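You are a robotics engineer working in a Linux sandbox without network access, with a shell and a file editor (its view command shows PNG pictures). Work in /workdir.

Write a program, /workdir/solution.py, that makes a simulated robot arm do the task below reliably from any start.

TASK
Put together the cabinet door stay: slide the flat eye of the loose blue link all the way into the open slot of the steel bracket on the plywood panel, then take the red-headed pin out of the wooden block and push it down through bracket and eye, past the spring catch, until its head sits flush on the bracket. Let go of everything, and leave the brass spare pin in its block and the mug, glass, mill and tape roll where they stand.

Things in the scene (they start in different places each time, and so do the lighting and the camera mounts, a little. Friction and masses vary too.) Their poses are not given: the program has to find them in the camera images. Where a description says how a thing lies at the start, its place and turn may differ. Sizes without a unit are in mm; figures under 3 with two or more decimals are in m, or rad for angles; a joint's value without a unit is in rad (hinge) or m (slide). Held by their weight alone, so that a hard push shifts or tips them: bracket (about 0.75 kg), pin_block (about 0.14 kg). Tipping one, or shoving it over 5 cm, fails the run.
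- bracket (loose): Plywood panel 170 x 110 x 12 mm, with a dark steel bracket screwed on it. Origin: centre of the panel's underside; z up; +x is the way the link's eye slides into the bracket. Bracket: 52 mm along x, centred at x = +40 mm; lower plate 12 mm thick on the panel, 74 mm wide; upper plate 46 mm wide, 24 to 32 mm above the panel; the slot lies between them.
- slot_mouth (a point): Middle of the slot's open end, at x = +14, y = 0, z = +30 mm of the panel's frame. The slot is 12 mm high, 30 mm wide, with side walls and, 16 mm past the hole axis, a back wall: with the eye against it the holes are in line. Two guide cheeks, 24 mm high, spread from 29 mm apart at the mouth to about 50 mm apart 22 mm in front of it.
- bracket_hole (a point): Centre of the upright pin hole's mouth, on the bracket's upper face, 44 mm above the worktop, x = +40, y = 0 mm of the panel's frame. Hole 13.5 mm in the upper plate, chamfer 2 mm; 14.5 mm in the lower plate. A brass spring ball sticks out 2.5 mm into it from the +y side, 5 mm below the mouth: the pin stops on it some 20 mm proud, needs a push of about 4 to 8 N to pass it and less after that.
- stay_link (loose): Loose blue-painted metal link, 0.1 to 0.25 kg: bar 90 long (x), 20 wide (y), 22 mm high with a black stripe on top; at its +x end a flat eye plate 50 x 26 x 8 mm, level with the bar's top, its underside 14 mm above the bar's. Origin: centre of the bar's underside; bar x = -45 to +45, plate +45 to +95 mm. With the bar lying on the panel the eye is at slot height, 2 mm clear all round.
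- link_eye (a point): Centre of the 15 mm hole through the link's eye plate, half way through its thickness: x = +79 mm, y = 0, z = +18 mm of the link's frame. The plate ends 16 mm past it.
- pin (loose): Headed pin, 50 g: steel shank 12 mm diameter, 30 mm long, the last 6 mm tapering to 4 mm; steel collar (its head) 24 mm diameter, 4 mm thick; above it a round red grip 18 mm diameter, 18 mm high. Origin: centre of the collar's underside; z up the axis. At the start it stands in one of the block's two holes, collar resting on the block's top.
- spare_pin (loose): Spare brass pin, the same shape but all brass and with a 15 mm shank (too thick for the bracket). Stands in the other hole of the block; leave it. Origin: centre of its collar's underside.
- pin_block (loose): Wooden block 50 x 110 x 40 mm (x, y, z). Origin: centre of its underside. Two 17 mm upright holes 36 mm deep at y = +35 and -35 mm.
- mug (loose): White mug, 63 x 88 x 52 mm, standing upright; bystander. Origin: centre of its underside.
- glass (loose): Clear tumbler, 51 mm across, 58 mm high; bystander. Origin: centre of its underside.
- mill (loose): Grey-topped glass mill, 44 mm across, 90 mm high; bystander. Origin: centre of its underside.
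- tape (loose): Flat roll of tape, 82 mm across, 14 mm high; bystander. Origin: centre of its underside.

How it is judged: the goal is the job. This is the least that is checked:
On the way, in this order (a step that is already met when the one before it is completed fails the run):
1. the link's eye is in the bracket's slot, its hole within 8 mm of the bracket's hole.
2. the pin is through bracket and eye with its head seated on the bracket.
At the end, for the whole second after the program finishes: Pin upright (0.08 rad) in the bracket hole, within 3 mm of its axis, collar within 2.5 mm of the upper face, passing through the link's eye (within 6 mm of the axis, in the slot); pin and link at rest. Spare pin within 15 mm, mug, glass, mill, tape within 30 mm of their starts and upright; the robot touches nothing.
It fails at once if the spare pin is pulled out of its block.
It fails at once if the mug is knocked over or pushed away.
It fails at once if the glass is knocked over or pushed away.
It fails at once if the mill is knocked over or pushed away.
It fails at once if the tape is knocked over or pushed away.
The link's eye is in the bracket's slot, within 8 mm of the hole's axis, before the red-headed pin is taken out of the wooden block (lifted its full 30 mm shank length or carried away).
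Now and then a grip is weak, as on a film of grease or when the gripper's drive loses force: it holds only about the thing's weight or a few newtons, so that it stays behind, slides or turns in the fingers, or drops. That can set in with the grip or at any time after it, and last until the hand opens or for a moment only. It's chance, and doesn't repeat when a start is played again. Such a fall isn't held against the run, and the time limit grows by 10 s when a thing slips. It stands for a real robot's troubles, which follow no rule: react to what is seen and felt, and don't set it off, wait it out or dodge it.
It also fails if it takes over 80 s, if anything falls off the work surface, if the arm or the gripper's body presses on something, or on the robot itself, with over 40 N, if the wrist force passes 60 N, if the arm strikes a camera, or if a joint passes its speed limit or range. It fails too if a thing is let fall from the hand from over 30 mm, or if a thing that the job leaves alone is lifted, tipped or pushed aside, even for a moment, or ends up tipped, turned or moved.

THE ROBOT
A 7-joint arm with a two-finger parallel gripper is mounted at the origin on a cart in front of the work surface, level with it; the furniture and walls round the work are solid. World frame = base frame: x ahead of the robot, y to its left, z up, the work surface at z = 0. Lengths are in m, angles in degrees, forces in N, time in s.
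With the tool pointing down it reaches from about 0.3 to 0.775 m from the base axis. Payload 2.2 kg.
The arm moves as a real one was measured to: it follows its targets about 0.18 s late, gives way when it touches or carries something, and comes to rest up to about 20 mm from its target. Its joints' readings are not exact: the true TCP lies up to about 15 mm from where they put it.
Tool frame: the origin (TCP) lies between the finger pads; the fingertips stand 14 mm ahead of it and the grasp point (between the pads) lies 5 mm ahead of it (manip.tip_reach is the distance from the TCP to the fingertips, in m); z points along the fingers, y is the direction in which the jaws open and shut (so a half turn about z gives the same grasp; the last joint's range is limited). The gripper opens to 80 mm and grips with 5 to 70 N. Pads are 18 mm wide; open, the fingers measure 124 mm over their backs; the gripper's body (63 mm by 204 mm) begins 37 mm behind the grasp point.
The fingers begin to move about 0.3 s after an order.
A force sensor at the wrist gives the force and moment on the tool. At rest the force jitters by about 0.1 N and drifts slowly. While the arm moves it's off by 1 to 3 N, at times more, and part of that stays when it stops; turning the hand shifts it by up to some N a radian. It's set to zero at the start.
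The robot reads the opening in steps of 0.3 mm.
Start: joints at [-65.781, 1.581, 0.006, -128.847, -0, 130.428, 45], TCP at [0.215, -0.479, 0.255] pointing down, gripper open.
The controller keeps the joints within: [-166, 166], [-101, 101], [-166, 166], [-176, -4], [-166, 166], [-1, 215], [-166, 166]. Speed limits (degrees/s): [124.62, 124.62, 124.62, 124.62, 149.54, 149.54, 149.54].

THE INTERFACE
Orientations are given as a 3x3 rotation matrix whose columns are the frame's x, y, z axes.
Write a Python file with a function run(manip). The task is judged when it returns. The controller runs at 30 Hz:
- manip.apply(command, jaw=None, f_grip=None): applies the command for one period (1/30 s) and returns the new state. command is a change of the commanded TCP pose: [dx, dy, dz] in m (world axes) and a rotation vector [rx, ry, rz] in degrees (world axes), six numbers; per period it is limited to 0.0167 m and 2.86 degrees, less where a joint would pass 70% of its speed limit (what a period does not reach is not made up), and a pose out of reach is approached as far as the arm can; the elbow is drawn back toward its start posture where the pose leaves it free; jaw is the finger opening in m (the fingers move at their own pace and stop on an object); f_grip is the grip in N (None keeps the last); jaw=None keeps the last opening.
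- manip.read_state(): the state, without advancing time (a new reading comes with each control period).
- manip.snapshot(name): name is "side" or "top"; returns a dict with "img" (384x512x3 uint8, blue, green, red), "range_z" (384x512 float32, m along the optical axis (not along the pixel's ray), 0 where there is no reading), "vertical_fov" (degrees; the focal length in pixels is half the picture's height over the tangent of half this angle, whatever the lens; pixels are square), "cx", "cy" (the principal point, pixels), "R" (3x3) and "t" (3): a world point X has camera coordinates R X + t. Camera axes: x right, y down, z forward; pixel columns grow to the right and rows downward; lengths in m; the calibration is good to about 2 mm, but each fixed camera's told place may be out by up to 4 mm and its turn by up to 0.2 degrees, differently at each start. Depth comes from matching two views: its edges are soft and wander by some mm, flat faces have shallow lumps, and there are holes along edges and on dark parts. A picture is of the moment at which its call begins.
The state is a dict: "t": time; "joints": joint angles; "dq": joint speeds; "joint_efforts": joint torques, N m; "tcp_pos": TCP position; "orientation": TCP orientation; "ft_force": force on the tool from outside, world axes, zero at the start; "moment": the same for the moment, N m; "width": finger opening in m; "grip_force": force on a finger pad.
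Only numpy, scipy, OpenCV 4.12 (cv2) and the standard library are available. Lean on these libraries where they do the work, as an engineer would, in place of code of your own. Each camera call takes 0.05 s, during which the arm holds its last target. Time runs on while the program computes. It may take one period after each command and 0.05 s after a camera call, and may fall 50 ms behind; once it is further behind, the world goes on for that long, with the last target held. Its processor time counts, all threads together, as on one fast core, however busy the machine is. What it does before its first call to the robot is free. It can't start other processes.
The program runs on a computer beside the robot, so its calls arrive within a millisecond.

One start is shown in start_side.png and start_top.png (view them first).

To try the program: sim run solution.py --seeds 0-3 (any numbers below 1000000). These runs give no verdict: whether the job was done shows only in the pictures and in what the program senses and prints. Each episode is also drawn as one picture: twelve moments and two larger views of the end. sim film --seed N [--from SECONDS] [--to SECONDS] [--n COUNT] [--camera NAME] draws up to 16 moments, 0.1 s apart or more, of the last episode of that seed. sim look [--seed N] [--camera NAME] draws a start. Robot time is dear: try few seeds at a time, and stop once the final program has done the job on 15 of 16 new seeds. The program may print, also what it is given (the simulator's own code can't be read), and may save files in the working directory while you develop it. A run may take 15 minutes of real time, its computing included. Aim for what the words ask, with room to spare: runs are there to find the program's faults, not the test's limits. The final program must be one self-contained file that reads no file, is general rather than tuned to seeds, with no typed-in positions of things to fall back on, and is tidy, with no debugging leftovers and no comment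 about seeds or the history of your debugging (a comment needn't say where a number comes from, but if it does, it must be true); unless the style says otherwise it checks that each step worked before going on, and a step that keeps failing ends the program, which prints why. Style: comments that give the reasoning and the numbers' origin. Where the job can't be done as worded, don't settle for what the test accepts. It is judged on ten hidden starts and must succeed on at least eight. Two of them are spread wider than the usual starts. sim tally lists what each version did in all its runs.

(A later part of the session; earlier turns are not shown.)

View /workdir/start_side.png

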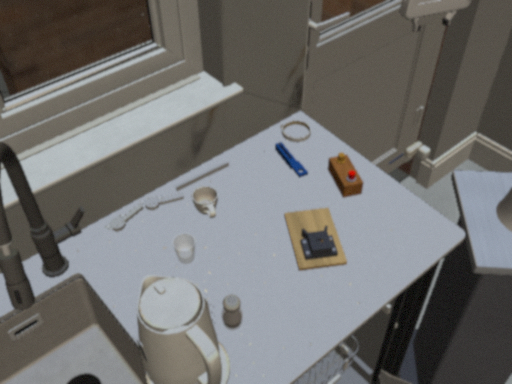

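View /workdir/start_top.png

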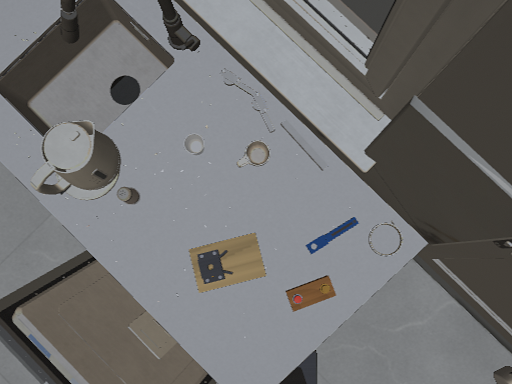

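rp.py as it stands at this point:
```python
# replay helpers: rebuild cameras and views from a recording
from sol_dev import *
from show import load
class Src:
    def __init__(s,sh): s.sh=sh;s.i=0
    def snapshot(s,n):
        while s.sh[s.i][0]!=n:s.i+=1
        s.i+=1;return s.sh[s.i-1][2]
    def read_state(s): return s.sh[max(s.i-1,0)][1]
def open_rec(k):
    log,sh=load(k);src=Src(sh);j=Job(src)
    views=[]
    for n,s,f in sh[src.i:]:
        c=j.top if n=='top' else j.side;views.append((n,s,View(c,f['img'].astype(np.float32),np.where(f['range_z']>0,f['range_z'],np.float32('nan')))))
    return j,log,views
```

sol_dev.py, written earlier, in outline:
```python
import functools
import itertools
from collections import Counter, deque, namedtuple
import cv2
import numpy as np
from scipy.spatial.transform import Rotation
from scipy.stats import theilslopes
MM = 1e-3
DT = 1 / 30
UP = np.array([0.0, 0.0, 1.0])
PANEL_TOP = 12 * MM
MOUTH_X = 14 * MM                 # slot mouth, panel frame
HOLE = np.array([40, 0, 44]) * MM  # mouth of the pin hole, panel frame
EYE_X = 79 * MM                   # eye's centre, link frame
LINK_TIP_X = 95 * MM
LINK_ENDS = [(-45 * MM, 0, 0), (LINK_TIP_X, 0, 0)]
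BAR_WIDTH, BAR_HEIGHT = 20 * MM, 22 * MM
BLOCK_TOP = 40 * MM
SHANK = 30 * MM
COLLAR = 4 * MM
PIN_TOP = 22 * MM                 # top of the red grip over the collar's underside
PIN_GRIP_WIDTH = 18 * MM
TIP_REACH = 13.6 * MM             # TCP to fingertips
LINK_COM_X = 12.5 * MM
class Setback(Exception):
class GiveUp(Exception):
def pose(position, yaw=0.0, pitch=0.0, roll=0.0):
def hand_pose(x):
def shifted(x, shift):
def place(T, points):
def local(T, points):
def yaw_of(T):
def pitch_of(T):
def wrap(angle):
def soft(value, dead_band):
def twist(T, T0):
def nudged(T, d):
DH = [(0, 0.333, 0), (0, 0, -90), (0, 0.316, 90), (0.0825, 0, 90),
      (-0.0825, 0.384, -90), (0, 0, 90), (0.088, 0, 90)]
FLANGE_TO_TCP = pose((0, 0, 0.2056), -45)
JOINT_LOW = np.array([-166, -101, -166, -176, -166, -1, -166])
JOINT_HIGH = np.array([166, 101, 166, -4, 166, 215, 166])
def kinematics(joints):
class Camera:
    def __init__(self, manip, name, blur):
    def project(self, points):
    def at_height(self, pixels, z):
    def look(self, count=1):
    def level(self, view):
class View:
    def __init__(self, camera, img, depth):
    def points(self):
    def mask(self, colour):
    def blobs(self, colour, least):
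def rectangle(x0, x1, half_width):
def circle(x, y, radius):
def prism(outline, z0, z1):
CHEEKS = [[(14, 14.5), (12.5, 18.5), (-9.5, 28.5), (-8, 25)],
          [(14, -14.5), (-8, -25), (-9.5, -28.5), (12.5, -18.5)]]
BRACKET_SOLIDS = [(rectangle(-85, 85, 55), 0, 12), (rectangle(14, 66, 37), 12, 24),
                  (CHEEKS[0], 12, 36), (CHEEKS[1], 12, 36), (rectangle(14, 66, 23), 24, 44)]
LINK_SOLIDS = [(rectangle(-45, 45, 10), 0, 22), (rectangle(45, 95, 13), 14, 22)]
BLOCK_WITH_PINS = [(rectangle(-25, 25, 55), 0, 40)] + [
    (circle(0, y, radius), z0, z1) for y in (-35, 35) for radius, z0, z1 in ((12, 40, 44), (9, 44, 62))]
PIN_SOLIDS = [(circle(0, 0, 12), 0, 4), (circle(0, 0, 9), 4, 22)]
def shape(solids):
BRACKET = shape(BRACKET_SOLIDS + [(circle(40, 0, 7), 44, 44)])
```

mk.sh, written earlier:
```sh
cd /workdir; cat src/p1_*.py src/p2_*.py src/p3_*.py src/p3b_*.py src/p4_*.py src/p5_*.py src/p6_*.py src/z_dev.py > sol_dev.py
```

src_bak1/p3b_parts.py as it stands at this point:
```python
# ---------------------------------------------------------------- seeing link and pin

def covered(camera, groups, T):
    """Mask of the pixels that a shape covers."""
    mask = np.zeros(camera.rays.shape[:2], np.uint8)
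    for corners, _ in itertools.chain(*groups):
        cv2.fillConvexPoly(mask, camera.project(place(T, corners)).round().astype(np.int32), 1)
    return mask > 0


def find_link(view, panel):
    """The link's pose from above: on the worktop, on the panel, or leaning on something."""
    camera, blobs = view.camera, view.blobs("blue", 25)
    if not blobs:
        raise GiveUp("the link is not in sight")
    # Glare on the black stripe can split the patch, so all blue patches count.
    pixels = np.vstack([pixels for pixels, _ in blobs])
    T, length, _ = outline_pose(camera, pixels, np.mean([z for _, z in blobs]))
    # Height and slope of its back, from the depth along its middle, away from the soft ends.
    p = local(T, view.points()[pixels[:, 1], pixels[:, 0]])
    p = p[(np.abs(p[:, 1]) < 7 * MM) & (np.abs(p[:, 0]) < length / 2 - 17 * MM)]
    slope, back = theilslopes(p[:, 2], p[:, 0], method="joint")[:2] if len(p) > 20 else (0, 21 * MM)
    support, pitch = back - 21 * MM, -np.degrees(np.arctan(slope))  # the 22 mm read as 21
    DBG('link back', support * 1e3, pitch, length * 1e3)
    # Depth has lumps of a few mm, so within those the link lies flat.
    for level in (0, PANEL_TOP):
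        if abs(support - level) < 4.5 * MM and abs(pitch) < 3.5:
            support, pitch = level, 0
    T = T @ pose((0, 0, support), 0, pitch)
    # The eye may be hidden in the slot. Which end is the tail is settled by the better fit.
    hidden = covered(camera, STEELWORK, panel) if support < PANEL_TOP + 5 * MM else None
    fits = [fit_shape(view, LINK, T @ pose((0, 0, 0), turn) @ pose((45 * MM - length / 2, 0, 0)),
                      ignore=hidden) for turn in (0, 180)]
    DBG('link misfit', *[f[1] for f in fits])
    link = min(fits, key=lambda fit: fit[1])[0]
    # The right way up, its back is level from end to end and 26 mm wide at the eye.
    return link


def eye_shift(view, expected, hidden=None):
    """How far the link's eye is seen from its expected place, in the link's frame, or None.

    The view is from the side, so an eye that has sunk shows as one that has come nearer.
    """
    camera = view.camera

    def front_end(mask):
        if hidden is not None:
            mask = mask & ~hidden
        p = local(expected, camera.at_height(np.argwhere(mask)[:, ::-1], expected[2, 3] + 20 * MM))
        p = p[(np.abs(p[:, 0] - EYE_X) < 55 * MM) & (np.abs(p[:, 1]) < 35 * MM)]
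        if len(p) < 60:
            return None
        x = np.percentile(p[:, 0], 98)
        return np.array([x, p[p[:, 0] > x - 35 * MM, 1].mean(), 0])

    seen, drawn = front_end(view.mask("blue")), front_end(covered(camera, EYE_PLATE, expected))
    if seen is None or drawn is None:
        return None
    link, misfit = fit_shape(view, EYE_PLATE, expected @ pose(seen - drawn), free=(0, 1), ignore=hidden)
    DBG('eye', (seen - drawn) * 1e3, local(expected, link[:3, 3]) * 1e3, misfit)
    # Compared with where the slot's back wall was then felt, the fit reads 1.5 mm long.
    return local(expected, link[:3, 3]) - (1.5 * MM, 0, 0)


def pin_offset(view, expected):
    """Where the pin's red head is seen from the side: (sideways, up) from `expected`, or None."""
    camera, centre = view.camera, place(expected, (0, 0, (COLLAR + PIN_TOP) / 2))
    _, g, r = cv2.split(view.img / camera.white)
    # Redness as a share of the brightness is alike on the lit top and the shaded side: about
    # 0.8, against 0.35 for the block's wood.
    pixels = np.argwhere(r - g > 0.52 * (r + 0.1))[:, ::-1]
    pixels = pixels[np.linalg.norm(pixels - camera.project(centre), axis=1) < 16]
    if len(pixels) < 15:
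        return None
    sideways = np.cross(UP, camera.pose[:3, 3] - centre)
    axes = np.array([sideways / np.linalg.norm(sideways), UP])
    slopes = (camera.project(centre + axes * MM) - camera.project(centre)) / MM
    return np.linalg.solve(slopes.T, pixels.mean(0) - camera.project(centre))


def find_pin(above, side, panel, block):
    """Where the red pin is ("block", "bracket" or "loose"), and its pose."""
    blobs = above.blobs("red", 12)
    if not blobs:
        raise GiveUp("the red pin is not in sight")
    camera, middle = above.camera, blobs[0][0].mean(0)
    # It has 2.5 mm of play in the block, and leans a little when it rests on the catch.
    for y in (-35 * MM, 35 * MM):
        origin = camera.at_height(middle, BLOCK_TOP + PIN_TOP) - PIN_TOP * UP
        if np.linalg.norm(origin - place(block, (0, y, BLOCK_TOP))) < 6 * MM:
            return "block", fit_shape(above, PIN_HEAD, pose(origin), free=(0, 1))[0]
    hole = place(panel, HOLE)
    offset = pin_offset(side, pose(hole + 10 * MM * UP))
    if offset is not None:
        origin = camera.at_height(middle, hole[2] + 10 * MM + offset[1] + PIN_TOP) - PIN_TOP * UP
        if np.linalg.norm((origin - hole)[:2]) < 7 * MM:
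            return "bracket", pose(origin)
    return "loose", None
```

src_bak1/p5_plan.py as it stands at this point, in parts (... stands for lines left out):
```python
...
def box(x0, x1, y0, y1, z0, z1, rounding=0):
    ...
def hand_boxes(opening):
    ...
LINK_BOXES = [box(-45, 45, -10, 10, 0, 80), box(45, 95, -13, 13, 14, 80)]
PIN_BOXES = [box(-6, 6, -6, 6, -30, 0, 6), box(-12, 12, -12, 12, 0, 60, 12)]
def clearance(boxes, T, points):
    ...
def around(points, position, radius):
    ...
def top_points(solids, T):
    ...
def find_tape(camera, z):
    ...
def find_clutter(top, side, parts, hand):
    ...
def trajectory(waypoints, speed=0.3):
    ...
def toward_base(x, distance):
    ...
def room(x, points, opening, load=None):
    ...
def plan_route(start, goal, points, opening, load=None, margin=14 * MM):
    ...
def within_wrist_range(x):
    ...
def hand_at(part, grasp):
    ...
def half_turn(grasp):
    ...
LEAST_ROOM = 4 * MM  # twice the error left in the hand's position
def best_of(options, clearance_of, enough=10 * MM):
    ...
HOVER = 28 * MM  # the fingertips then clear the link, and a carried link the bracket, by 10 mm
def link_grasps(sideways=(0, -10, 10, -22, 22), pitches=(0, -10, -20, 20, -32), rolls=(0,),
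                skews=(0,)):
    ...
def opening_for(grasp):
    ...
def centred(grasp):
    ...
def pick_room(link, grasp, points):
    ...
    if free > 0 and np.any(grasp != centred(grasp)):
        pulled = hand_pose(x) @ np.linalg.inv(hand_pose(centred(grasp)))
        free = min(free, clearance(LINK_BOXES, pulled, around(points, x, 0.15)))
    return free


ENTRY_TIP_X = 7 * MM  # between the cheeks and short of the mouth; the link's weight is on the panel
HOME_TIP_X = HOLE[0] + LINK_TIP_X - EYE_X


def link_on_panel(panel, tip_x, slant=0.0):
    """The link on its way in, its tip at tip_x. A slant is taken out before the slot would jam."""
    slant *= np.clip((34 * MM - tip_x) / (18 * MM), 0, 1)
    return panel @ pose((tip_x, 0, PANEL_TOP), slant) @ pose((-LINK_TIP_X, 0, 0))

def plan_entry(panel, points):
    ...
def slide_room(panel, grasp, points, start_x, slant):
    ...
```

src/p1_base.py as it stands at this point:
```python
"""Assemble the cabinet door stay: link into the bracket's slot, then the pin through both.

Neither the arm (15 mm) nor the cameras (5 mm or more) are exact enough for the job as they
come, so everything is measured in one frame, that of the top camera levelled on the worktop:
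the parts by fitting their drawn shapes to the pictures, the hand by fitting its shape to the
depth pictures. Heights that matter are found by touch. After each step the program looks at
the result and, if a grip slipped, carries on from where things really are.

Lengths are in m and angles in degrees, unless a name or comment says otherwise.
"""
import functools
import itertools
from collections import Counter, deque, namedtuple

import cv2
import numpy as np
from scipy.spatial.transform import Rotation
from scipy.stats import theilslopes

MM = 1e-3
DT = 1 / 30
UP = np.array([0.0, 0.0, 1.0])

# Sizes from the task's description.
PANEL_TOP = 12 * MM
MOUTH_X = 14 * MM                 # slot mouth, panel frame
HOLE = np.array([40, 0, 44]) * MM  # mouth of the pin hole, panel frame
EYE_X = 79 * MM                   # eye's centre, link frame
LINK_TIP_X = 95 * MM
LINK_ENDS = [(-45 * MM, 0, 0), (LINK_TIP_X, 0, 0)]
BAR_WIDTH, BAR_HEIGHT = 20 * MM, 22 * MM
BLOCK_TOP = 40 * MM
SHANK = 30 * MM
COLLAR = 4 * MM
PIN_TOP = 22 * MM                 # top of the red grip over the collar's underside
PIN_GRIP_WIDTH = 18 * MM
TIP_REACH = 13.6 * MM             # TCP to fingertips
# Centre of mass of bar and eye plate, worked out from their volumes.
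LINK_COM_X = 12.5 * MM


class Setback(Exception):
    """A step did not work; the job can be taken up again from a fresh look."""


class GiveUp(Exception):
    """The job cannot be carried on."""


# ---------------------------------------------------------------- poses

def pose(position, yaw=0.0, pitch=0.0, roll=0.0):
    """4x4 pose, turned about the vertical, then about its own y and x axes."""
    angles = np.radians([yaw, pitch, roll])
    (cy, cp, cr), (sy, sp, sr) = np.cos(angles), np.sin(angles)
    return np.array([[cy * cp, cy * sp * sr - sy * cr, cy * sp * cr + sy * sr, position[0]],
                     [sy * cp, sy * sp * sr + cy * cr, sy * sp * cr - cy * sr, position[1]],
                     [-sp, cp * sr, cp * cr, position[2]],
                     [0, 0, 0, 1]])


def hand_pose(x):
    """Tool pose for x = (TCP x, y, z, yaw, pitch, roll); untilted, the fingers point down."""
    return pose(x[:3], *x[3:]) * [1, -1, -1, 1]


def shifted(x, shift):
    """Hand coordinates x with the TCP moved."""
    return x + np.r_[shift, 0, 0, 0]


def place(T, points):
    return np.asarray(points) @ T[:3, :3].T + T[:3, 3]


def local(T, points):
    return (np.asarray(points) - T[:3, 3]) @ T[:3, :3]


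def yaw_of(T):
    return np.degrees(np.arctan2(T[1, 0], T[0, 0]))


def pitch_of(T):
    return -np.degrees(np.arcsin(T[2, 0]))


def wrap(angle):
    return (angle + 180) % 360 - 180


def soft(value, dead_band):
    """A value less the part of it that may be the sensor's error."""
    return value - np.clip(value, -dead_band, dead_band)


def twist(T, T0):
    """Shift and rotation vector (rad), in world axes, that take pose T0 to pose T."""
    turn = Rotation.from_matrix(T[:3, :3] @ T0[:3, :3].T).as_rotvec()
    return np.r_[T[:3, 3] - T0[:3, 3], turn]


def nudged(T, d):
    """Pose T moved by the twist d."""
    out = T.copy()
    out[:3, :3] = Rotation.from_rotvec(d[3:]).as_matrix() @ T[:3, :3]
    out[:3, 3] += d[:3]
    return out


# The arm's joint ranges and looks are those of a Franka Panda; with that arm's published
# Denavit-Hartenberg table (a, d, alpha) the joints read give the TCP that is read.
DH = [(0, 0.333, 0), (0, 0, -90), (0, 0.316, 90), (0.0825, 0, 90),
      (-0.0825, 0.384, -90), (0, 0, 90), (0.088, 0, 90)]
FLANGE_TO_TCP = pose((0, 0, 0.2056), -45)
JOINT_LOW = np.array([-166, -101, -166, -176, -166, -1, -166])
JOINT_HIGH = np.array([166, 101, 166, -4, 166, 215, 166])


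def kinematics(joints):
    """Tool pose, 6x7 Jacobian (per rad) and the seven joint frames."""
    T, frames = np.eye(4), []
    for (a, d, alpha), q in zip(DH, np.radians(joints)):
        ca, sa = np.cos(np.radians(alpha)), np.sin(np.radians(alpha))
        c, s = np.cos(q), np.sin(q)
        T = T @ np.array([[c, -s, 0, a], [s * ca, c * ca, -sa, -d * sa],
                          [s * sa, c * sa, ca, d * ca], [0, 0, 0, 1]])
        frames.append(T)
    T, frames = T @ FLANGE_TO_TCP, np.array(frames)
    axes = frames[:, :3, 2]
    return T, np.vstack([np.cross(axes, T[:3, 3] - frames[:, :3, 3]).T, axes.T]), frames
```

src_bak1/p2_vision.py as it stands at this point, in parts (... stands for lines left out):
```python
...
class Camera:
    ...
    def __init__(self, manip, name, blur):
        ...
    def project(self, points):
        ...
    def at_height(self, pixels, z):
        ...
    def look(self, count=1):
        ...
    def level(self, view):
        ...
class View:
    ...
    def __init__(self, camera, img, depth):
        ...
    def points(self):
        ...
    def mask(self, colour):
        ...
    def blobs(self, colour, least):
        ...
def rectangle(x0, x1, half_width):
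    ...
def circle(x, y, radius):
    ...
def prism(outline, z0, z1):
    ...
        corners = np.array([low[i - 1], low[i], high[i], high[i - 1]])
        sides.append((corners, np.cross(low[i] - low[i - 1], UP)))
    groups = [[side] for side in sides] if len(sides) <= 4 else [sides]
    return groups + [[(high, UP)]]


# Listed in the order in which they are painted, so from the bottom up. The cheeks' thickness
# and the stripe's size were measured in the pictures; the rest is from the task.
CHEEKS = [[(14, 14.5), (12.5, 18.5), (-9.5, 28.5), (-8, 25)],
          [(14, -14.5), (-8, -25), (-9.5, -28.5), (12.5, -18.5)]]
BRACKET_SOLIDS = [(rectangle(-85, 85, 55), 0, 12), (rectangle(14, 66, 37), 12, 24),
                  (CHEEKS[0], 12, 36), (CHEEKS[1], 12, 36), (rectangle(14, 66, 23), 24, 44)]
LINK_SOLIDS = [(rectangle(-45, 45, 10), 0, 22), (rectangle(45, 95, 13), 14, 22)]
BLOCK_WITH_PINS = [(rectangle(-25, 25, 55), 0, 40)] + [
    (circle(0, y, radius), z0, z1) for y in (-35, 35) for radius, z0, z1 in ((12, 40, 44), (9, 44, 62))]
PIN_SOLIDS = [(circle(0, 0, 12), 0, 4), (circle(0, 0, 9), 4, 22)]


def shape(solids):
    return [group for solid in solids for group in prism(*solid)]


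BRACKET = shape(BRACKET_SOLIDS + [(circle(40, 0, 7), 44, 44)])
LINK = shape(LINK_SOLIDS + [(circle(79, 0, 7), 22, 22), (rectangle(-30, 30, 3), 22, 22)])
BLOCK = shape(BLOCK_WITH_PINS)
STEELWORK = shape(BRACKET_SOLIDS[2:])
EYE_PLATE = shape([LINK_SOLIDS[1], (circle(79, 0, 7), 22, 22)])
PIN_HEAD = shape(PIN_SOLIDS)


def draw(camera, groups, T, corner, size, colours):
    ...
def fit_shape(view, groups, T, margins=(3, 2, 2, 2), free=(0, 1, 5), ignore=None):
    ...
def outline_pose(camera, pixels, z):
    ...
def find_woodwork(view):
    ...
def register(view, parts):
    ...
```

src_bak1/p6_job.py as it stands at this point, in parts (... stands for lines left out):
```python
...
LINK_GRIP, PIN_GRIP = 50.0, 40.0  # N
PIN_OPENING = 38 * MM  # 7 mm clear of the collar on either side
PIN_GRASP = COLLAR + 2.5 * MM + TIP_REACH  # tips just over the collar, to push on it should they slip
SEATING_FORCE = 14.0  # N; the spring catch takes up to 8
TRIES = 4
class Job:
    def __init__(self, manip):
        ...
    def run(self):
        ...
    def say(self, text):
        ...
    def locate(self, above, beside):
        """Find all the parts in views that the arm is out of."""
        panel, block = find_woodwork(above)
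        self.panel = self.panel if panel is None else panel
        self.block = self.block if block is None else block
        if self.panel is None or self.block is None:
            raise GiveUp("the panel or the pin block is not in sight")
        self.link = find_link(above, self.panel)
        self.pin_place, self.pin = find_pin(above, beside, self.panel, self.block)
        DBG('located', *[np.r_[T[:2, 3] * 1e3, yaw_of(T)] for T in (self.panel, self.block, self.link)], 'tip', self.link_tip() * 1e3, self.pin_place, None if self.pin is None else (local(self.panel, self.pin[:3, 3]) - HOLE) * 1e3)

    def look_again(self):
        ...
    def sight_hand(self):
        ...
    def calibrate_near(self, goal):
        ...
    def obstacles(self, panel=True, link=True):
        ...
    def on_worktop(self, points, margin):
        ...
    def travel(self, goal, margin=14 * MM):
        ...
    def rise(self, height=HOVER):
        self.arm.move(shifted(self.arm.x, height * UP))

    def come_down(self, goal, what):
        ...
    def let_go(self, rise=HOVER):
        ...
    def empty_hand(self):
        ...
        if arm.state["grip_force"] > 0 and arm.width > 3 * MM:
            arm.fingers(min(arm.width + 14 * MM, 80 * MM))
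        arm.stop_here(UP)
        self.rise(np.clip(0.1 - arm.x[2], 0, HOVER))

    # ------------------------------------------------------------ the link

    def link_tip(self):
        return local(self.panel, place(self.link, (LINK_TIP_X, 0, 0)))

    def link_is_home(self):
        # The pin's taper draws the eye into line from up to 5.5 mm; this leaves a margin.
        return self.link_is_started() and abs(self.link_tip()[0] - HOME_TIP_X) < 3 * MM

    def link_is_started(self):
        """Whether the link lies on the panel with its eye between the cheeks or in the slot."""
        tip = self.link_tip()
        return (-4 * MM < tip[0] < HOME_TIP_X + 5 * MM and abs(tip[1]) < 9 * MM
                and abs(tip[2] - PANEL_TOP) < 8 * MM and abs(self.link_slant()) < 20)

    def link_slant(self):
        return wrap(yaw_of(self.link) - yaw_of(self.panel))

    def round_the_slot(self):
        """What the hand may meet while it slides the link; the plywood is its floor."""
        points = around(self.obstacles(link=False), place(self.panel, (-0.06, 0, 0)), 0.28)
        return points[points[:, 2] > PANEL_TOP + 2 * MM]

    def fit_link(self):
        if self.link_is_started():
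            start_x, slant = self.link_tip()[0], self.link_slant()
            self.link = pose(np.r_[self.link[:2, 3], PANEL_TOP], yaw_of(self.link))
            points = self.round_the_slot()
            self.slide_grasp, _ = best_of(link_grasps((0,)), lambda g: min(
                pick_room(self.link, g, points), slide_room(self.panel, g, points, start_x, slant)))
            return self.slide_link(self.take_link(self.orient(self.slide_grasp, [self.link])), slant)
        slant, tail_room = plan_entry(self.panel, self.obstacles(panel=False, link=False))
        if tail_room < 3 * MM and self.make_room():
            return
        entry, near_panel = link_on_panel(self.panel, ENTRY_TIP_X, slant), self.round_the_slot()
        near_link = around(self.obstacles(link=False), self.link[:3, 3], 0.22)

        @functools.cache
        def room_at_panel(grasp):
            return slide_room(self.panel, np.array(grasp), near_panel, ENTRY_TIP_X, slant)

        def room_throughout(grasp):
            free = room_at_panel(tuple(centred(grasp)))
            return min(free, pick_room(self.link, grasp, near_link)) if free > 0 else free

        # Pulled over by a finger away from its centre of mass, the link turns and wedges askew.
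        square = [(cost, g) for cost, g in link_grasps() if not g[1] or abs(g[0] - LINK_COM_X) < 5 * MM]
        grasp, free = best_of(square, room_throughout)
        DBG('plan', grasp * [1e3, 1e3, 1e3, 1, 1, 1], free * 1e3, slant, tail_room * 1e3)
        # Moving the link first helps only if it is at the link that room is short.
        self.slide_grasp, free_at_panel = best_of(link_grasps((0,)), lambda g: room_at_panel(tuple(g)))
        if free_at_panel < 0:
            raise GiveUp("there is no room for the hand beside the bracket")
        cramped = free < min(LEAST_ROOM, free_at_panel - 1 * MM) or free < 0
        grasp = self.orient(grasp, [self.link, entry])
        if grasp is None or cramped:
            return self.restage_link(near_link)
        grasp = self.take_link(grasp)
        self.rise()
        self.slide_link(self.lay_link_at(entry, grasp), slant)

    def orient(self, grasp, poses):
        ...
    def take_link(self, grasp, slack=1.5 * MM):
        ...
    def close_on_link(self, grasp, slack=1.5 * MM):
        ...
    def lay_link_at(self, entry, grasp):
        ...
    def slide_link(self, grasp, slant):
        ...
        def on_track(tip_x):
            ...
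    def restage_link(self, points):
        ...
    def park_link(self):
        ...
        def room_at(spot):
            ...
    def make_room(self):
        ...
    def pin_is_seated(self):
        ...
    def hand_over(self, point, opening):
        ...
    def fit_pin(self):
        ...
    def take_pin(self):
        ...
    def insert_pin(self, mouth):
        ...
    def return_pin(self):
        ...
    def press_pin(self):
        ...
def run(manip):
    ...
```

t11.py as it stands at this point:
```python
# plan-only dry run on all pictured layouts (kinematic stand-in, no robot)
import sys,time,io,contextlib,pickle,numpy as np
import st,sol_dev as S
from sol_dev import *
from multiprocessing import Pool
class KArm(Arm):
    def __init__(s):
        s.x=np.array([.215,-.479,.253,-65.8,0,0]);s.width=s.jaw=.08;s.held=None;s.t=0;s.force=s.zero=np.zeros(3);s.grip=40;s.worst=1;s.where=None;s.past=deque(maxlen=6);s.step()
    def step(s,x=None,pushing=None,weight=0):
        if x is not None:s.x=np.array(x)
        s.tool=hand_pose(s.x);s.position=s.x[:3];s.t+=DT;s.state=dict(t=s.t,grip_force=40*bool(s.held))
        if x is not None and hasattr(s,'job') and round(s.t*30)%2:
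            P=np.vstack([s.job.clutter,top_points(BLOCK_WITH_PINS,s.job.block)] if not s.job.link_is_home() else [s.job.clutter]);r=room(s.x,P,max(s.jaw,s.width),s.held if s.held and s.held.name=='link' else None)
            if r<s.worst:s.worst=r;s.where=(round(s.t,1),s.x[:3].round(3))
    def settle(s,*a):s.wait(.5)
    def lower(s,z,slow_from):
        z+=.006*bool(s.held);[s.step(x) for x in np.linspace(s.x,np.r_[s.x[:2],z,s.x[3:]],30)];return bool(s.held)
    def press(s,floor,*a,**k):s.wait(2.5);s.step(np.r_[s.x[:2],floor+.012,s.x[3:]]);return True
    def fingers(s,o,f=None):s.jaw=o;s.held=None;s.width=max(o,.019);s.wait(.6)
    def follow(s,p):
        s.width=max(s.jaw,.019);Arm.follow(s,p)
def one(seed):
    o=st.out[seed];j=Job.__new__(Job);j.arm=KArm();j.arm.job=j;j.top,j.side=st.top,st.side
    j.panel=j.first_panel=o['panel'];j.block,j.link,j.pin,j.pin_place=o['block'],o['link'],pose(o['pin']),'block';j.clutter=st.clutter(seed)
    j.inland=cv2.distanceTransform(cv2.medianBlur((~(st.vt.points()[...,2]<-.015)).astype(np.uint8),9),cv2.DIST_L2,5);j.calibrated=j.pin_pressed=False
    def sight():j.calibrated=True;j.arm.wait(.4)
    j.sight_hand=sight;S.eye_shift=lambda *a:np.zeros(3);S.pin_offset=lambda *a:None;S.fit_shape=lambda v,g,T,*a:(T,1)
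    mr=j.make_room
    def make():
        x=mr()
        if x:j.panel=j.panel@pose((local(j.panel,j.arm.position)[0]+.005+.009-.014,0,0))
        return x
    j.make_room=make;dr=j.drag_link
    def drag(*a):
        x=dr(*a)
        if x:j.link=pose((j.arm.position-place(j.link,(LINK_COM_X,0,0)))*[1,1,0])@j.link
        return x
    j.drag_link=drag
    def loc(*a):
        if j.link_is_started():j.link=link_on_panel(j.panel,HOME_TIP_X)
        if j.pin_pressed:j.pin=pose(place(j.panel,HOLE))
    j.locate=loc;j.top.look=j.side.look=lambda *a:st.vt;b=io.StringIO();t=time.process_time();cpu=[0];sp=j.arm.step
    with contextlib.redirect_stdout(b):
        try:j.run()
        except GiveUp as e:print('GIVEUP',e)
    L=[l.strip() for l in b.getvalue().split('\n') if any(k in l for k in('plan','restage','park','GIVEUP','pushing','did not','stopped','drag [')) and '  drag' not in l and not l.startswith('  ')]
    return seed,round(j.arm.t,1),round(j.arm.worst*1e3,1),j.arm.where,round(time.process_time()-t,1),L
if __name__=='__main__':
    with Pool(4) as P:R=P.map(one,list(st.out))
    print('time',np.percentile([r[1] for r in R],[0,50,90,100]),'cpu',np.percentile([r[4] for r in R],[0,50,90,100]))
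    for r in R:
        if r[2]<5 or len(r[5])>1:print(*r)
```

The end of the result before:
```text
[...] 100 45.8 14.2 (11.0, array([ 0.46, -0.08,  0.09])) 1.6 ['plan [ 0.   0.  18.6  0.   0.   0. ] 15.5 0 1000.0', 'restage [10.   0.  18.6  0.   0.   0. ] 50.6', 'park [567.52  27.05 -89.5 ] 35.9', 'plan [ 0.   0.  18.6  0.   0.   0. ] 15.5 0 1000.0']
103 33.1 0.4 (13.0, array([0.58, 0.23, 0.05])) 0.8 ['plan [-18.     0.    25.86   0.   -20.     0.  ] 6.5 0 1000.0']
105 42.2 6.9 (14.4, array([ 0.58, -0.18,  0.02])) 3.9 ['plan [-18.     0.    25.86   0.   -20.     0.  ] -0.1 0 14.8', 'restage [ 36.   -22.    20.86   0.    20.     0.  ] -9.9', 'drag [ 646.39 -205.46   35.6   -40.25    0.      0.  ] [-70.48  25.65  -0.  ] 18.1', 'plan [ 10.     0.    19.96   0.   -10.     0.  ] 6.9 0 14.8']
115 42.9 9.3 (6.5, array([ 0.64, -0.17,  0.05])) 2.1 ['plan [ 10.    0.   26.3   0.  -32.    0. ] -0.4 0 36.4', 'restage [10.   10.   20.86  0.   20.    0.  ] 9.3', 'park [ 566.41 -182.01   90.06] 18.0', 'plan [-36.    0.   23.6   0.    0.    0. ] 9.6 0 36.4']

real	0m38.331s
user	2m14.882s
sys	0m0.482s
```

```bash
cd /workdir && for s in 105 103 96; do sim run sol_dev.py --seeds $s | grep -v -e ' slide ' -e 'link misfit'; done; sim tally | tail -2
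```

```text
seed 105: ran (43.21 s, 2.71 s of it while the program computed)
  peaks (forces smoothed over 0.04 s; joint_speed as a share of its limit): {'wrist_N': 10.42, 'joint_speed': 0.57}
  printed:
    0.53 link back 0.5 -1.0 139.1
    0.53 located [508.1 150.3  90.2] [ 567.3  -34.1 -169.9] [ 654.6 -197.4 -151.4] tip [-393.4  -61.8    0. ] block [-190.7  -52.5   -4. ]
      0.0 s: sliding the link in
    1.00 plan [-36.    0.   23.6   0.    0.    0. ] -0.1 0 14.5
    1.37 restage [ 36.  -22.   20.9   0.   20.    0. ] -9.1
    2.18 drag [ 643.6 -203.4   35.6  -41.3    0.     0. ] [-70.5  25.7  -0. ] 15.2
      0.0 s: drawing the link 75 mm out into the open
    4.92 sight [ 0.9  1.  -9.7] [-0.1  0.2  0.5] [-2.9] [-5.   4.4 -8.8  0.6  1.1 -0.1]
    6.50 sight [-2.9  5.7 -0.8] [-2.8 -2.1 -0.3] [0.] [-3.7  5.6 -9.2  0.1  0.6  0.1]
    8.80  drag [ 0.1 -0.2 -1.5] [-0.9  0.2 10. ]
    9.07  drag [-0.1 -0.1 -1.5] [ 0.1 -0.2  9.9]
    9.33  drag [-3.8  2.3 -1.5] [ 2.5 -0.8  9. ]
    9.60  drag [-14.3   7.8  -1.5] [ 2.1 -0.4  9. ]
    9.87  drag [-25.7  11.9  -1.5] [ 2.4 -0.3  9.4]
    10.13  drag [-37.2  15.8  -1.5] [ 2.1 -0.2  9.3]
    10.40  drag [-48.7  19.6  -1.5] [2.3 0.2 9. ]
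    10.67  drag [-60.3  23.3  -1.5] [ 2.2 -0.   8.6]
    10.93  drag [-70.3  26.3  -1.5] [1.8 0.  8.8]
    11.20  drag [-71.2  26.6  -1.5] [2.  0.3 9.7]
    13.81 link back 0.4 -0.6 139.4
    13.87 located [508.1 150.3  90.2] [ 567.3  -34.1 -169.9] [ 584.3 -170.8 -152.4] tip [-365.1    9.2    0. ] block [-190.7  -52.5   -4. ]
     13.4 s: sliding the link in
    14.01 plan [10.   0.  23.6  0.   0.   0. ] 6.5 0 14.5
    16.07 sight [ 1.5 -2.5 -0. ] [-3.9  3.6 -8.3  0.2  0.7 -0. ]
    18.64 closed 19.5 50.0
    23.16 sight [ 2.2 -0.9 -2.6] [ 0.7 -0.7  2. ] [-2.6] [-4.7  0.7 -7.7 -0.2  0.8  0. ]
    23.16 eye [-4.8  1.7  0. ] [-0.1  1.   0. ] 7.9
    24.73 laid True [-0.6 -0.  -0.6]
    25.68 panel moved [0.4 0.3 0. ]
    27.21 slid [56.2  0.1 12.1] [-2.2  0.2  1.4]
    30.68 link back 10.5 -3.6 94.2
    30.68 located [508.2 150.4  90.2] [ 567.3  -34.1 -169.9] [507.3 115.3 -90.2] tip [-130.1    1.6   12. ] block [-190.8  -52.4   -4. ]
     30.3 s: sliding the link in
    30.75 plan [ 0.   0.  23.6  0.   0.   0. ] 10.0 0 14.5
    33.15 sight [ 1.2 -0.9 -0.8] [ 0.1 -0.8  1.5] [-1.3] [-5.1  0.2 -8.  -0.2  1.   0.1]
    35.32 closed 19.5 49.9
    40.08 sight [ 0.7 -0.  -0.8] [ 0.6 -0.2 -1.5] [1.9] [-5.6  1.4 -8.  -0.   1.1  0.2]
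    40.08 eye [-44.7  -0.3   0. ] [-42.6  -0.3  -0. ] 20.0
     40.1 s: the link has turned in the fingers
    40.16 park [613.5  62.4  90.2] 17.8
     41.9 s: the hand bumped into something
    Stopped: the link cannot be put down safely.
    END 41.9 rec 11
seed 105 drawn, picture: /workdir/pics/film_14_105.png
1 run
seed 103: ran (34.89 s, 0.96 s of it while the program computed)
  peaks (forces smoothed over 0.04 s; joint_speed as a share of its limit): {'wrist_N': 15.33, 'joint_speed': 0.38}
  printed:
    0.56 link back -2.6 0.7 138.9
    0.56 located [555.8 269.7 110.8] [ 526.4  -84.9 -175.4] [641.2 -52.1  83. ] tip [-247.1  -10.     0. ] block [-327.9  143.4   -4. ]
      0.0 s: sliding the link in
    1.02 plan [-36.    0.   18.6   0.    0.    0. ] 5.9 0 1000.0
    3.98 sight [-1.8  0.9 -8.1] [2.  1.  1.2] [-1.] [-7.4  4.  -8.6  0.5  1.1  0.2]
    5.55 sight [-0.1  0.1  0.5] [ 0.4 -0.1  0. ] [0.9] [-7.8  3.9 -9.2  0.5  1.1  0.3]
    7.78 closed 19.8 49.4
    10.08 sight [ 0.2  1.7 -0.7] [-0.5 -1.   0.2] [-0.9] [-8.8  1.6 -8.8 -0.1  1.2  0.4]
    10.08 eye [-4.8 -1.   0. ] [-0.8 -2.3  0. ] 7.9
    11.98 laid True [-0.8 -0.1 -0.4]
    13.03 panel moved [ 0.4 -0.8  0. ]
    14.66 slid [57.2 -0.2 12.2] [-3.4 -0.   5.4]
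    18.48 link back 12.1 -1.7 99.0
    18.54 located [556.1 270.3 110.7] [ 526.4  -84.9 -175.4] [569.8 233.4 109.5] tip [55.6 -1.7 12. ] block [-328.6  143.3   -4. ]
     18.1 s: seating the pin
    20.48 sight [-0.7  0.4  0.6] [ 0.3 -0.1 -0.5] [0.3] [-8.   3.3 -7.6  0.2  1.1  0.5]
    22.71 closed 17.1 40.0
    25.91 sight [ 0.4  0.  -1. ] [-0.2 -0.6  0.6] [-1.3] [-8.4  0.2 -8.8 -0.4  1.1  0.5]
    29.38 pressed [542.3 308.7  64.1] [-3.  -1.1 14.9]
    29.38 proud [ 0.4  0.7 -0.5]
    33.51 link back 13.3 1.3 98.9
    33.51 located [555.6 270.1 110.9] [ 526.8  -84.8 -175.9] [570.  233.5 110. ] tip [55.7 -1.9 12. ] bracket [-0.2 -0.8 -1.4]
     33.2 s: done: the link is home and the pin is seated
    END 33.5 rec 12
seed 103 drawn, picture: /workdir/pics/film_15_103.png
1 run
seed 96: ran (44.68 s, 1.43 s of it while the program computed)
  peaks (forces smoothed over 0.04 s; joint_speed as a share of its limit): {'wrist_N': 14.86, 'joint_speed': 0.49}
  printed:
    0.54 link back -0.8 -1.9 139.1
    0.59 located [659.7 180.1  89.5] [ 549.8 -126.4 -178.1] [714.5   2.3 139.6] tip [-116.5   16.6    0. ] block [-383.1  105.8   -4. ]
      0.0 s: sliding the link in
    0.88 plan [10.   0.  23.6  0.   0.   0. ] -2.4 0 67.7
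    1.11 restage [36.   0.  25.9  0.  20.   0. ] 3.0
    1.39 drag [705.   10.3  35.6 -80.6   0.    0. ] [-60.   0.  -0.] 16.8
      0.0 s: drawing the link 60 mm out into the open
    4.76 sight [  0.7  -2.8 -10.2] [1.6 0.7 2.5] [-1.7] [ -7.4  -1.  -10.1   0.3   1.6  -0.1]
    5.96 sight [0.1 0.1 0.9] [ 0.2  0.2 -3.5] [-0.6] [-5.2 -0.4 -9.8  0.4  1.2 -0. ]
    8.79  drag [-0.7  0.2 -1.8] [-2.  -0.2 10.5]
    9.06  drag [-1.3  0.1 -1.8] [ 2.8 -0.1  8.7]
    9.32  drag [-9.7 -0.3 -1.8] [ 2.7 -0.9  9. ]
    9.59  drag [-21.5  -0.1  -1.9] [ 3.  -0.5  8. ]
    9.86  drag [-33.6  -0.1  -1.9] [ 2.6 -0.4  8.5]
    10.12  drag [-45.9  -0.1  -1.9] [ 2.5 -0.5  8.5]
    10.39  drag [-57.   -0.   -1.9] [ 2.3 -0.4  7.9]
    10.66  drag [-60.7  -0.   -1.9] [ 2.  -0.4  8.7]
    13.68 link back -0.3 -3.2 139.2
    13.68 located [659.7 180.1  89.5] [ 549.8 -126.4 -178.1] [655.4   1.9 139.8] tip [-117.5   75.9    0. ] block [-383.1  105.8   -4. ]
     13.4 s: sliding the link in
    13.78 plan [10.   0.  23.6  0.   0.   0. ] 6.5 0 67.7
    16.18 sight [-0.1 -0.4 -1.4] [-0.2 -0.2 -1.2] [-1.2] [-5.6 -0.5 -9.4  0.4  1.2 -0.1]
    17.88 closed 19.5 50.0
    20.08 sight [-0.9  1.   0.8] [-0.  -0.5 -0. ] [-0.3] [-5.8 -1.6 -9.4  0.1  1.2  0. ]
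    20.08 eye [-7.1 -0.1  0. ] [-1.4  0.9  0. ] 8.9
    21.82 laid True [-0.6 -0.1  0.3]
    22.80 panel moved [ 0.2 -0.3  0. ]
    24.53 slid [58.   0.1 12. ] [-2.8  0.7  2.3]
    28.38 link back 11.6 1.1 96.3
    28.38 located [659.7 180.6  89.5] [ 549.8 -126.4 -178.1] [658.5 143.4  89.8] tip [57.7  1.4 12. ] block [-383.7  105.6   -4. ]
     28.0 s: seating the pin
    30.33 sight [-0.6 -0.9  0.1] [0.7 1.3 2.5] [0.3] [-6.1  0.7 -8.9  0.6  1.1 -0.2]
    32.53 closed 17.1 40.0
    35.83 sight [-0.2  0.2  0.4] [-0.5 -0.9  0.5] [-0.3] [-6.1 -2.2 -9.8  0.   1.3 -0. ]
    39.20 pressed [660.5 221.2  64.5] [-2.9 -1.2 15.2]
    39.20 proud [0.5 0.2 0.1]
    43.30 link back 11.1 -0.3 96.3
    43.30 located [659.8 180.9  89.5] [ 550.8 -126.6 -177.2] [658.5 143.5  89.8] tip [57.6  1.6 12. ] bracket [-0.3 -0.7 -1.3]
     43.0 s: done: the link is home and the pin is seated
    END 43.3 rec 13
seed 96 drawn, picture: /workdir/pics/film_16_96.png
1 run
version 8, sol_dev.py: 3 runs, on seeds 96,103,105; peak wrist force 15 N, highest fall 1 mm, largest shift of a thing to be left alone 30 mm
The program as it stands hasn't run.
```

```bash
cd /workdir && cat > t18.py <<'E'
from rp import *
import sol_dev as S
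j,log,V=open_rec(11)
v=[v for n,s,v in V if n=='top' and 30<s['t']<31][-1]
find_link(v,j.panel)
c=j.top.project(j.panel[:3,3]).astype(int);w=np.s_[c[1]-35:c[1]+35,c[0]-50:c[0]+50]
im=v.img[w].astype(np.uint8);m=np.dstack([v.mask('blue')[w]*255,covered(j.top,STEELWORK,j.panel)[w]*120,v.mask('blue')[w]*0]).astype(np.uint8)
cv2.imwrite('a.png',cv2.resize(np.hstack([im,m]),None,fx=8,fy=8,interpolation=0))
for k,t0 in((13,32.5),(7,22.6),(10,22.5)):
    log,_=load(k);L=[s for s in log if t0-.5<s['t']<t0+1.4];p0=L[14]['tcp_pos'];f0=L[0]['ft_force']
    print(k)
    for s in L[::3]:print(round(s['t'],2),(s['tcp_pos']-p0)*1e3,s['ft_force']-f0,round(s['width']*1e3,1))
E
python t18.py
```

View /workdir/a.png

```text
 link back 0.5 -1.0 139.1
 link misfit 14.1 7.7
 located [508.1 150.3  90.2] [ 567.3  -34.1 -169.9] [ 654.6 -197.4 -151.4] tip [-393.4  -61.8    0. ] block [-190.7  -52.5   -4. ]
 link back 10.9 -4.8 94.2
 link misfit 7.3 7.0
13
32.03 [-0.3  0.  -0.1] [0. 0. 0.] 37.9
32.13 [-0.3  0.1 -0.1] [ 0.1 -0.1 -0.1] 37.9
32.23 [-0.2  0.1 -0.1] [ 0.1 -0.1 -0.1] 34.7
32.33 [-0.1  0.1 -0.1] [-0.1 -0.   0. ] 25.5
32.43 [-0.  0. -0.] [ 0.2 -0.1 -0.5] 17.1
32.53 [-0. -0. -0.] [-0.1 -0.  -0.4] 17.1
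32.63 [-0. -0. -0.] [ 0.  -0.1 -0.5] 17.1
32.73 [ 0.1 -0.   0.1] [-0.1 -0.  -0.7] 17.1
32.83 [ 0.7 -0.2  1. ] [-0.3  0.  -1.1] 17.1
32.93 [ 2.2 -0.6  4.8] [-0.3 -0.3 -1. ] 17.1
33.03 [ 3.2 -0.7 12.1] [ 0.2  0.2 -1. ] 17.1
33.13 [ 3.8 -0.7 22.1] [-0.2  0.1 -1.2] 17.1
33.23 [ 4.7 -0.8 32.8] [ 0.1 -0.3 -0.6] 17.1
33.33 [ 5.4 -0.9 41.6] [-0.1 -0.1 -0.5] 17.1
33.43 [ 5.4 -0.8 46.7] [ 0.2 -0.   0. ] 17.1
33.53 [ 4.8 -0.7 48.3] [ 0.  -0.3 -0.7] 17.1
33.63 [ 3.6 -0.2 49.2] [-0.4 -0.1 -0.7] 17.1
33.73 [ 3.8  3.1 52.4] [-0.7 -1.2 -1.1] 17.1
33.83 [ 7.1 14.7 58.3] [-0.3 -1.6 -1. ] 17.1
7
22.11 [-0. -0. -0.] [0. 0. 0.] 37.9
22.21 [-0.  0. -0.] [0.  0.1 0.1] 37.9
22.31 [ 0.  0. -0.] [-0.   0.   0.1] 37.9
22.41 [ 0.  0. -0.] [ 0.1 -0.   0.1] 31.7
22.51 [-0.  0. -0.] [-0.  -0.1  0.1] 22.2
22.61 [-0. -0.  0.] [-0.  -0.  -0.2] 17.1
22.71 [-0. -0. -0.] [ 0.1  0.1 -0. ] 17.1
22.81 [-0. -0. -0.] [ 0.   0.  -0.2] 17.6
22.91 [ 0.1 -0.1  0.1] [-0.1  0.1 -0.7] 17.6
23.01 [ 1.1 -0.2  1.8] [ 0.   0.3 -0.8] 17.6
23.11 [ 2.1 -0.4  6.4] [-0.6 -0.1 -1.2] 17.6
23.21 [ 3.  -0.4 14.4] [-0.4 -0.3 -1. ] 17.6
23.31 [ 4.2 -0.5 24.7] [-0.3  0.3 -1. ] 17.6
23.41 [ 5.7 -0.7 35. ] [ 0.  -0.2 -0.3] 17.6
23.51 [ 6.  -0.6 42.7] [ 0.2 -0.2 -0.1] 17.6
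23.61 [ 4.9 -0.3 47. ] [ 0.2 -0.4  0.1] 17.6
23.71 [ 3.5 -0.  49.3] [-0.1 -0.3 -0.6] 17.6
23.81 [ 2.6  0.2 52.7] [-0.2  0.1 -1. ] 17.6
23.91 [ 2.2  0.4 59.6] [-0.  -0.1 -0.8] 17.6
10
22.02 [-0.  -0.2  0.2] [0. 0. 0.] 37.9
22.12 [-0.  -0.2  0.1] [0.  0.2 0.1] 37.9
22.22 [-0.  -0.1  0.1] [-0.  -0.1  0. ] 34.7
22.32 [-0.1 -0.1  0. ] [0.  0.1 0.1] 25.5
22.42 [-0.  0.  0.] [-0.2 -0.1  0.7] 17.1
22.52 [ 0. -0.  0.] [-0.1  0.1  0.8] 17.1
22.62 [ 0.  -0.1  0. ] [0.1 0.  0.4] 17.1
22.72 [ 0.1 -0.1  0. ] [-0.   0.  -0.3] 17.1
22.82 [ 0.4 -0.3  0.8] [-0.3 -0.1 -0.8] 17.1
22.92 [ 1.7 -0.9  4.5] [-0.3 -0.1 -1.3] 17.1
23.02 [ 2.7 -1.  11.8] [-0.2  0.3 -1.6] 17.1
23.12 [ 3.4 -1.  21.7] [-0.1  0.6 -0.7] 17.1
23.22 [ 4.2 -1.5 32.4] [ 0.1  0.6 -0.7] 17.1
23.32 [ 4.9 -1.8 41.2] [ 0.2 -0.   0.1] 17.1
23.42 [ 4.7 -1.6 46.4] [ 0.1 -0.1  0.1] 17.1
23.52 [ 3.7 -1.3 48.1] [-0.  -0.2 -0.5] 17.1
23.62 [ 2.4 -0.2 49.2] [ 0.1 -0.9 -0.9] 17.1
23.72 [ 2.6  4.6 52.5] [ 0.2 -1.4 -0.6] 17.1
23.82 [ 4.7 16.6 58. ] [ 0.9 -1.6 -0.1] 17.1
```

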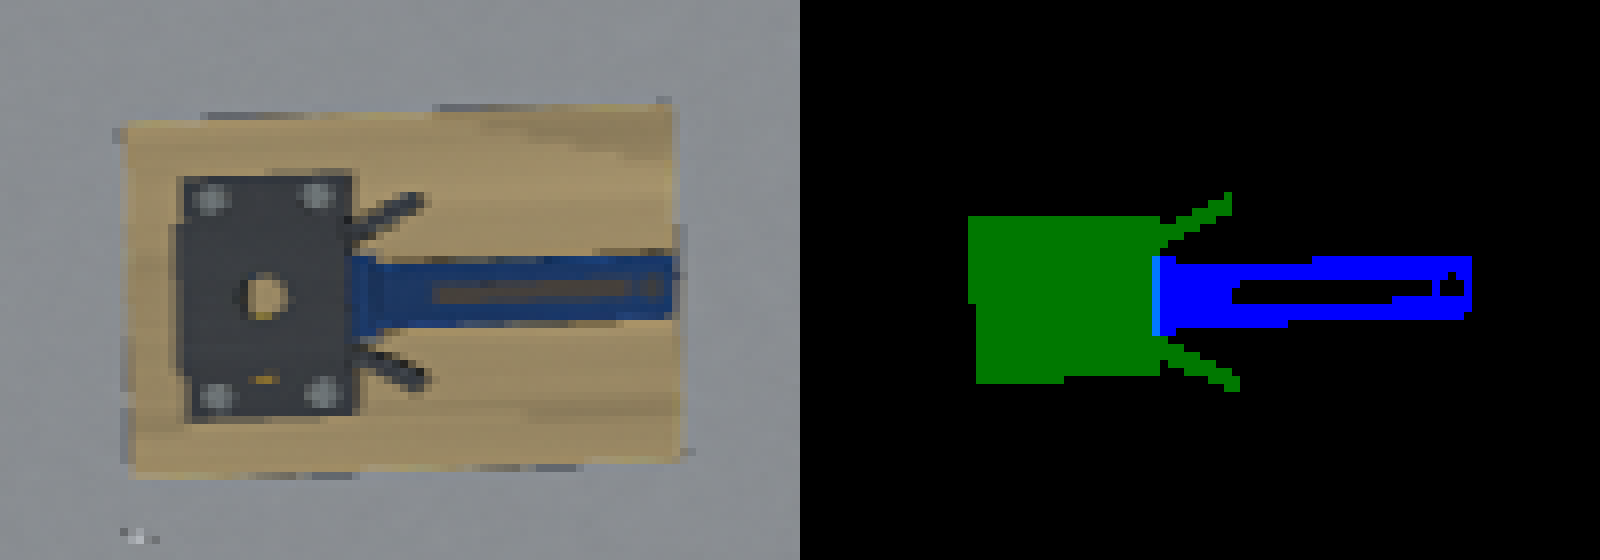

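```bash
cd /workdir && python - <<'E'
def sub(f,a,b):
    s=open(f).read(); assert s.count(a)==1,(f,a,s.count(a)); open(f,'w').write(s.replace(a,b))
sub('src/p3b_parts.py','''def find_link(view, panel):''','''def tip_of(link, panel):
    """The front end of the link's underside, in the panel's frame."""
    return local(panel, place(link, (LINK_TIP_X, 0, 0)))


def is_started(link, panel):
    """Whether the link lies on the panel with its eye between the cheeks or in the slot."""
    x, y, z = tip_of(link, panel)
    return (-4 * MM < x < HOME_TIP_X + 15 * MM and abs(y) < 9 * MM and abs(z - PANEL_TOP) < 10 * MM
            and abs(wrap(yaw_of(link) - yaw_of(panel))) < 20)


def find_link(view, panel):''')
sub('src/p3b_parts.py','''    # The eye may be hidden in the slot. Which end is the tail is settled by the better fit.
    hidden = covered(camera, STEELWORK, panel) if support < PANEL_TOP + 5 * MM else None
    fits = [fit_shape(view, LINK, T @ pose((0, 0, 0), turn) @ pose((45 * MM - length / 2, 0, 0)),
                      ignore=hidden) for turn in (0, 180)]
''','''    # Either end may be the tail. An end at the slot is the eye, which the bracket may partly
    # hide; elsewhere the better fit decides.
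    guesses = [T @ pose((0, 0, 0), turn) @ pose((45 * MM - length / 2, 0, 0)) for turn in (0, 180)]
    guesses = [guess for guess in guesses if is_started(guess, panel)] or guesses
    hidden = covered(camera, STEELWORK, panel) if support < PANEL_TOP + 5 * MM else None
    fits = [fit_shape(view, LINK, guess, ignore=hidden) for guess in guesses]
''')
sub('src/p5_plan.py',"HOME_TIP_X = HOLE[0] + LINK_TIP_X - EYE_X\n","")
sub('src/p1_base.py',"BAR_WIDTH, BAR_HEIGHT","HOME_TIP_X = HOLE[0] + LINK_TIP_X - EYE_X  # the slot's back wall, panel frame\nBAR_WIDTH, BAR_HEIGHT")
sub('src/p2_vision.py',"LINK = shape(LINK_SOLIDS + [(circle(79, 0, 7), 22, 22), (rectangle(-30, 30, 3), 22, 22)])","LINK = shape(LINK_SOLIDS + [(mark, 22, 22) for mark in\n                            (circle(79, 0, 7), rectangle(-30, 30, 3), circle(-37.5, 0, 3.5))])")
sub('src/p2_vision.py',"""# and the stripe's size were measured in the pictures; the rest is from the task.""","""# and the link's stripe and dot were measured in the pictures; the rest is from the task.""")
s=open('src/p6_job.py').read()
a=s.index('    def link_tip(');b=s.index('    def round_the_slot(')
s=s[:a]+'''    def link_is_home(self):
        # The pin's taper draws the eye into line from up to 5.5 mm; this leaves a margin.
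        return (is_started(self.link, self.panel)
                and tip_of(self.link, self.panel)[0] > HOME_TIP_X - 3 * MM)

'''+s[b:]
s=s.replace('self.link_tip()','tip_of(self.link, self.panel)').replace('self.link_is_started()','is_started(self.link, self.panel)')
open('src/p6_job.py','w').write(s)
sub('src/p6_job.py',"            start_x, slant = tip_of(self.link, self.panel)[0], self.link_slant()\n","            start_x = tip_of(self.link, self.panel)[0]\n            slant = wrap(yaw_of(self.link) - yaw_of(self.panel))\n")
sub('src/p6_job.py','''        self.arm.move(shifted(self.arm.x, height * UP))
''','''        # Slowly, as at 0.1 m/s the hand was seen to stray 5 mm sideways.
        self.arm.move(shifted(self.arm.x, height * UP), speed=0.08)
''')
sub('t11.py',"j.link_is_started()","is_started(j.link,j.panel)")
E
sh mk.sh; cat > t19.py <<'E'
from rp import *
import sol_dev as S,sys
for k in range(14):
    S.DBG=lambda *a:None
    j,log,V=open_rec(k);last=-9
    def D(*a):
        if a[0]=='link misfit':print('   misfit',np.round(a[1:],1),end=' ')
    S.DBG=D;print(k);find_link(j.before,j.panel);print()
    for n,s,v in V:
        if n=='top' and np.linalg.norm(s['tcp_pos'][:2]-[.29,-.24])<.06 and s['t']>last+1 and k!=9:
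            last=s['t'];p=find_woodwork(v)[0];l=find_link(v,p);print(round(s['t'],1),tip_of(l,p)*1e3,round(wrap(yaw_of(l)-yaw_of(p)),1),round(pitch_of(l),1))
E
python t19.py
```

```text
0
   misfit [ 5.  15.5] 
   misfit [5.5] 31.7 [55.7  0.3 12. ] 0.1 -0.0
1
   misfit [ 5.8 15.9] 
   misfit [7.5] 19.1 [54.7 -0.5 12. ] -0.7 -0.0
   misfit [7.3] 34.7 [54.7 -0.9 12. ] -1.2 -0.0
2
   misfit [ 5.  17.2] 
   misfit [ 5.3 17.2] 16.5 [ -30.7 -131.8    0. ] -17.0 -0.0
   misfit [8.4] 30.6 [55.5 -0.4 12. ] 0.3 -0.0
   misfit [8.] 45.2 [55.3 -0.4 12. ] 0.3 -0.0
3
   misfit [14.   5.9] 
   misfit [14.4  5.8] 14.6 [-228.3 -172.9    0. ] 128.2 -0.0
   misfit [ 5.2 17.6] 32.4 [-20.  -94.3   0. ] 0.5 -0.0
   misfit [6.5] 47.9 [55.1 -1.2 12. ] 0.3 -0.0
   misfit [6.4] 63.1 [55.  -1.3 12. ] 0.2 -0.0
4
   misfit [15.4  6.2] 
   misfit [6.6] 18.1 [53.4 -1.9 12. ] -0.7 -0.0
   misfit [6.5] 28.2 [53.3 -1.9 12. ] -0.7 -0.0
5
   misfit [ 5.9 16.2] 
   misfit [4.9] 18.8 [25.1 -0.8 12. ] 0.6 -0.0
   misfit [5.4] 28.2 [56.  -0.7 12. ] -0.0 -0.0
   misfit [5.4] 38.9 [56.1 -0.4 12. ] 0.2 -0.0
6
   misfit [14.8  4.5] 
   misfit [6.1] 20.5 [55.7  2.6 12. ] 1.2 -0.0
   misfit [6.5] 32.3 [55.6  2.5 12. ] 1.2 -0.0
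   misfit [6.1] 43.6 [55.6  2.2 12. ] 1.1 -0.0
   misfit [7.3] 62.4 [55.2  1.7 12. ] 0.9 -0.0
7
   misfit [ 4.4 11.9] 
   misfit [4.1] 19.0 [56.4  0.1 12. ] 0.4 -0.0
   misfit [3.9] 30.2 [56.5 -0.3 12. ] 0.2 -0.0
   misfit [4.1] 41.0 [56.7  0.1 12. ] 0.4 -0.0
   misfit [3.9] 58.4 [56.7 -0.1 12. ] 0.3 -0.0
8
   misfit [ 3.8 13.8] 
   misfit [ 3.8 13.7] 10.6 [-270.2 -101.4    0. ] 10.0 -0.0
   misfit [5.2] 29.0 [56.1  0.4 12. ] 0.2 -0.0
   misfit [5.1] 43.5 [55.9  0.3 12. ] 0.1 -0.0
9
   misfit [14.1  7.5] 
10
   misfit [ 4.4 12.7] 
   misfit [7.7] 18.3 [56.1  1.4 12. ] 0.3 -0.0
   misfit [6.2] 33.4 [55.9  1.4 12. ] 0.7 -0.0
11
   misfit [14.1  7.5] 
   misfit [14.3  7.1] 13.5 [-365.1    9.2    0. ] 117.5 -0.0
   misfit [7.] 30.4 [58.1  0.1 12. ] -0.4 -0.0
12
   misfit [ 5.1 14.5] 
   misfit [6.9] 18.2 [55.7 -1.5 12. ] -1.0 -0.0
   misfit [6.3] 33.2 [55.7 -2.  12. ] -0.9 -0.0
13
   misfit [ 4.2 11.9] 
   misfit [ 4.  12.4] 13.4 [-117.4   75.9    0. ] 50.2 -0.0
   misfit [6.4] 28.1 [57.7  1.4 12. ] 0.3 -0.0
   misfit [7.2] 43.0 [57.6  1.7 12. ] 0.5 -0.0
```

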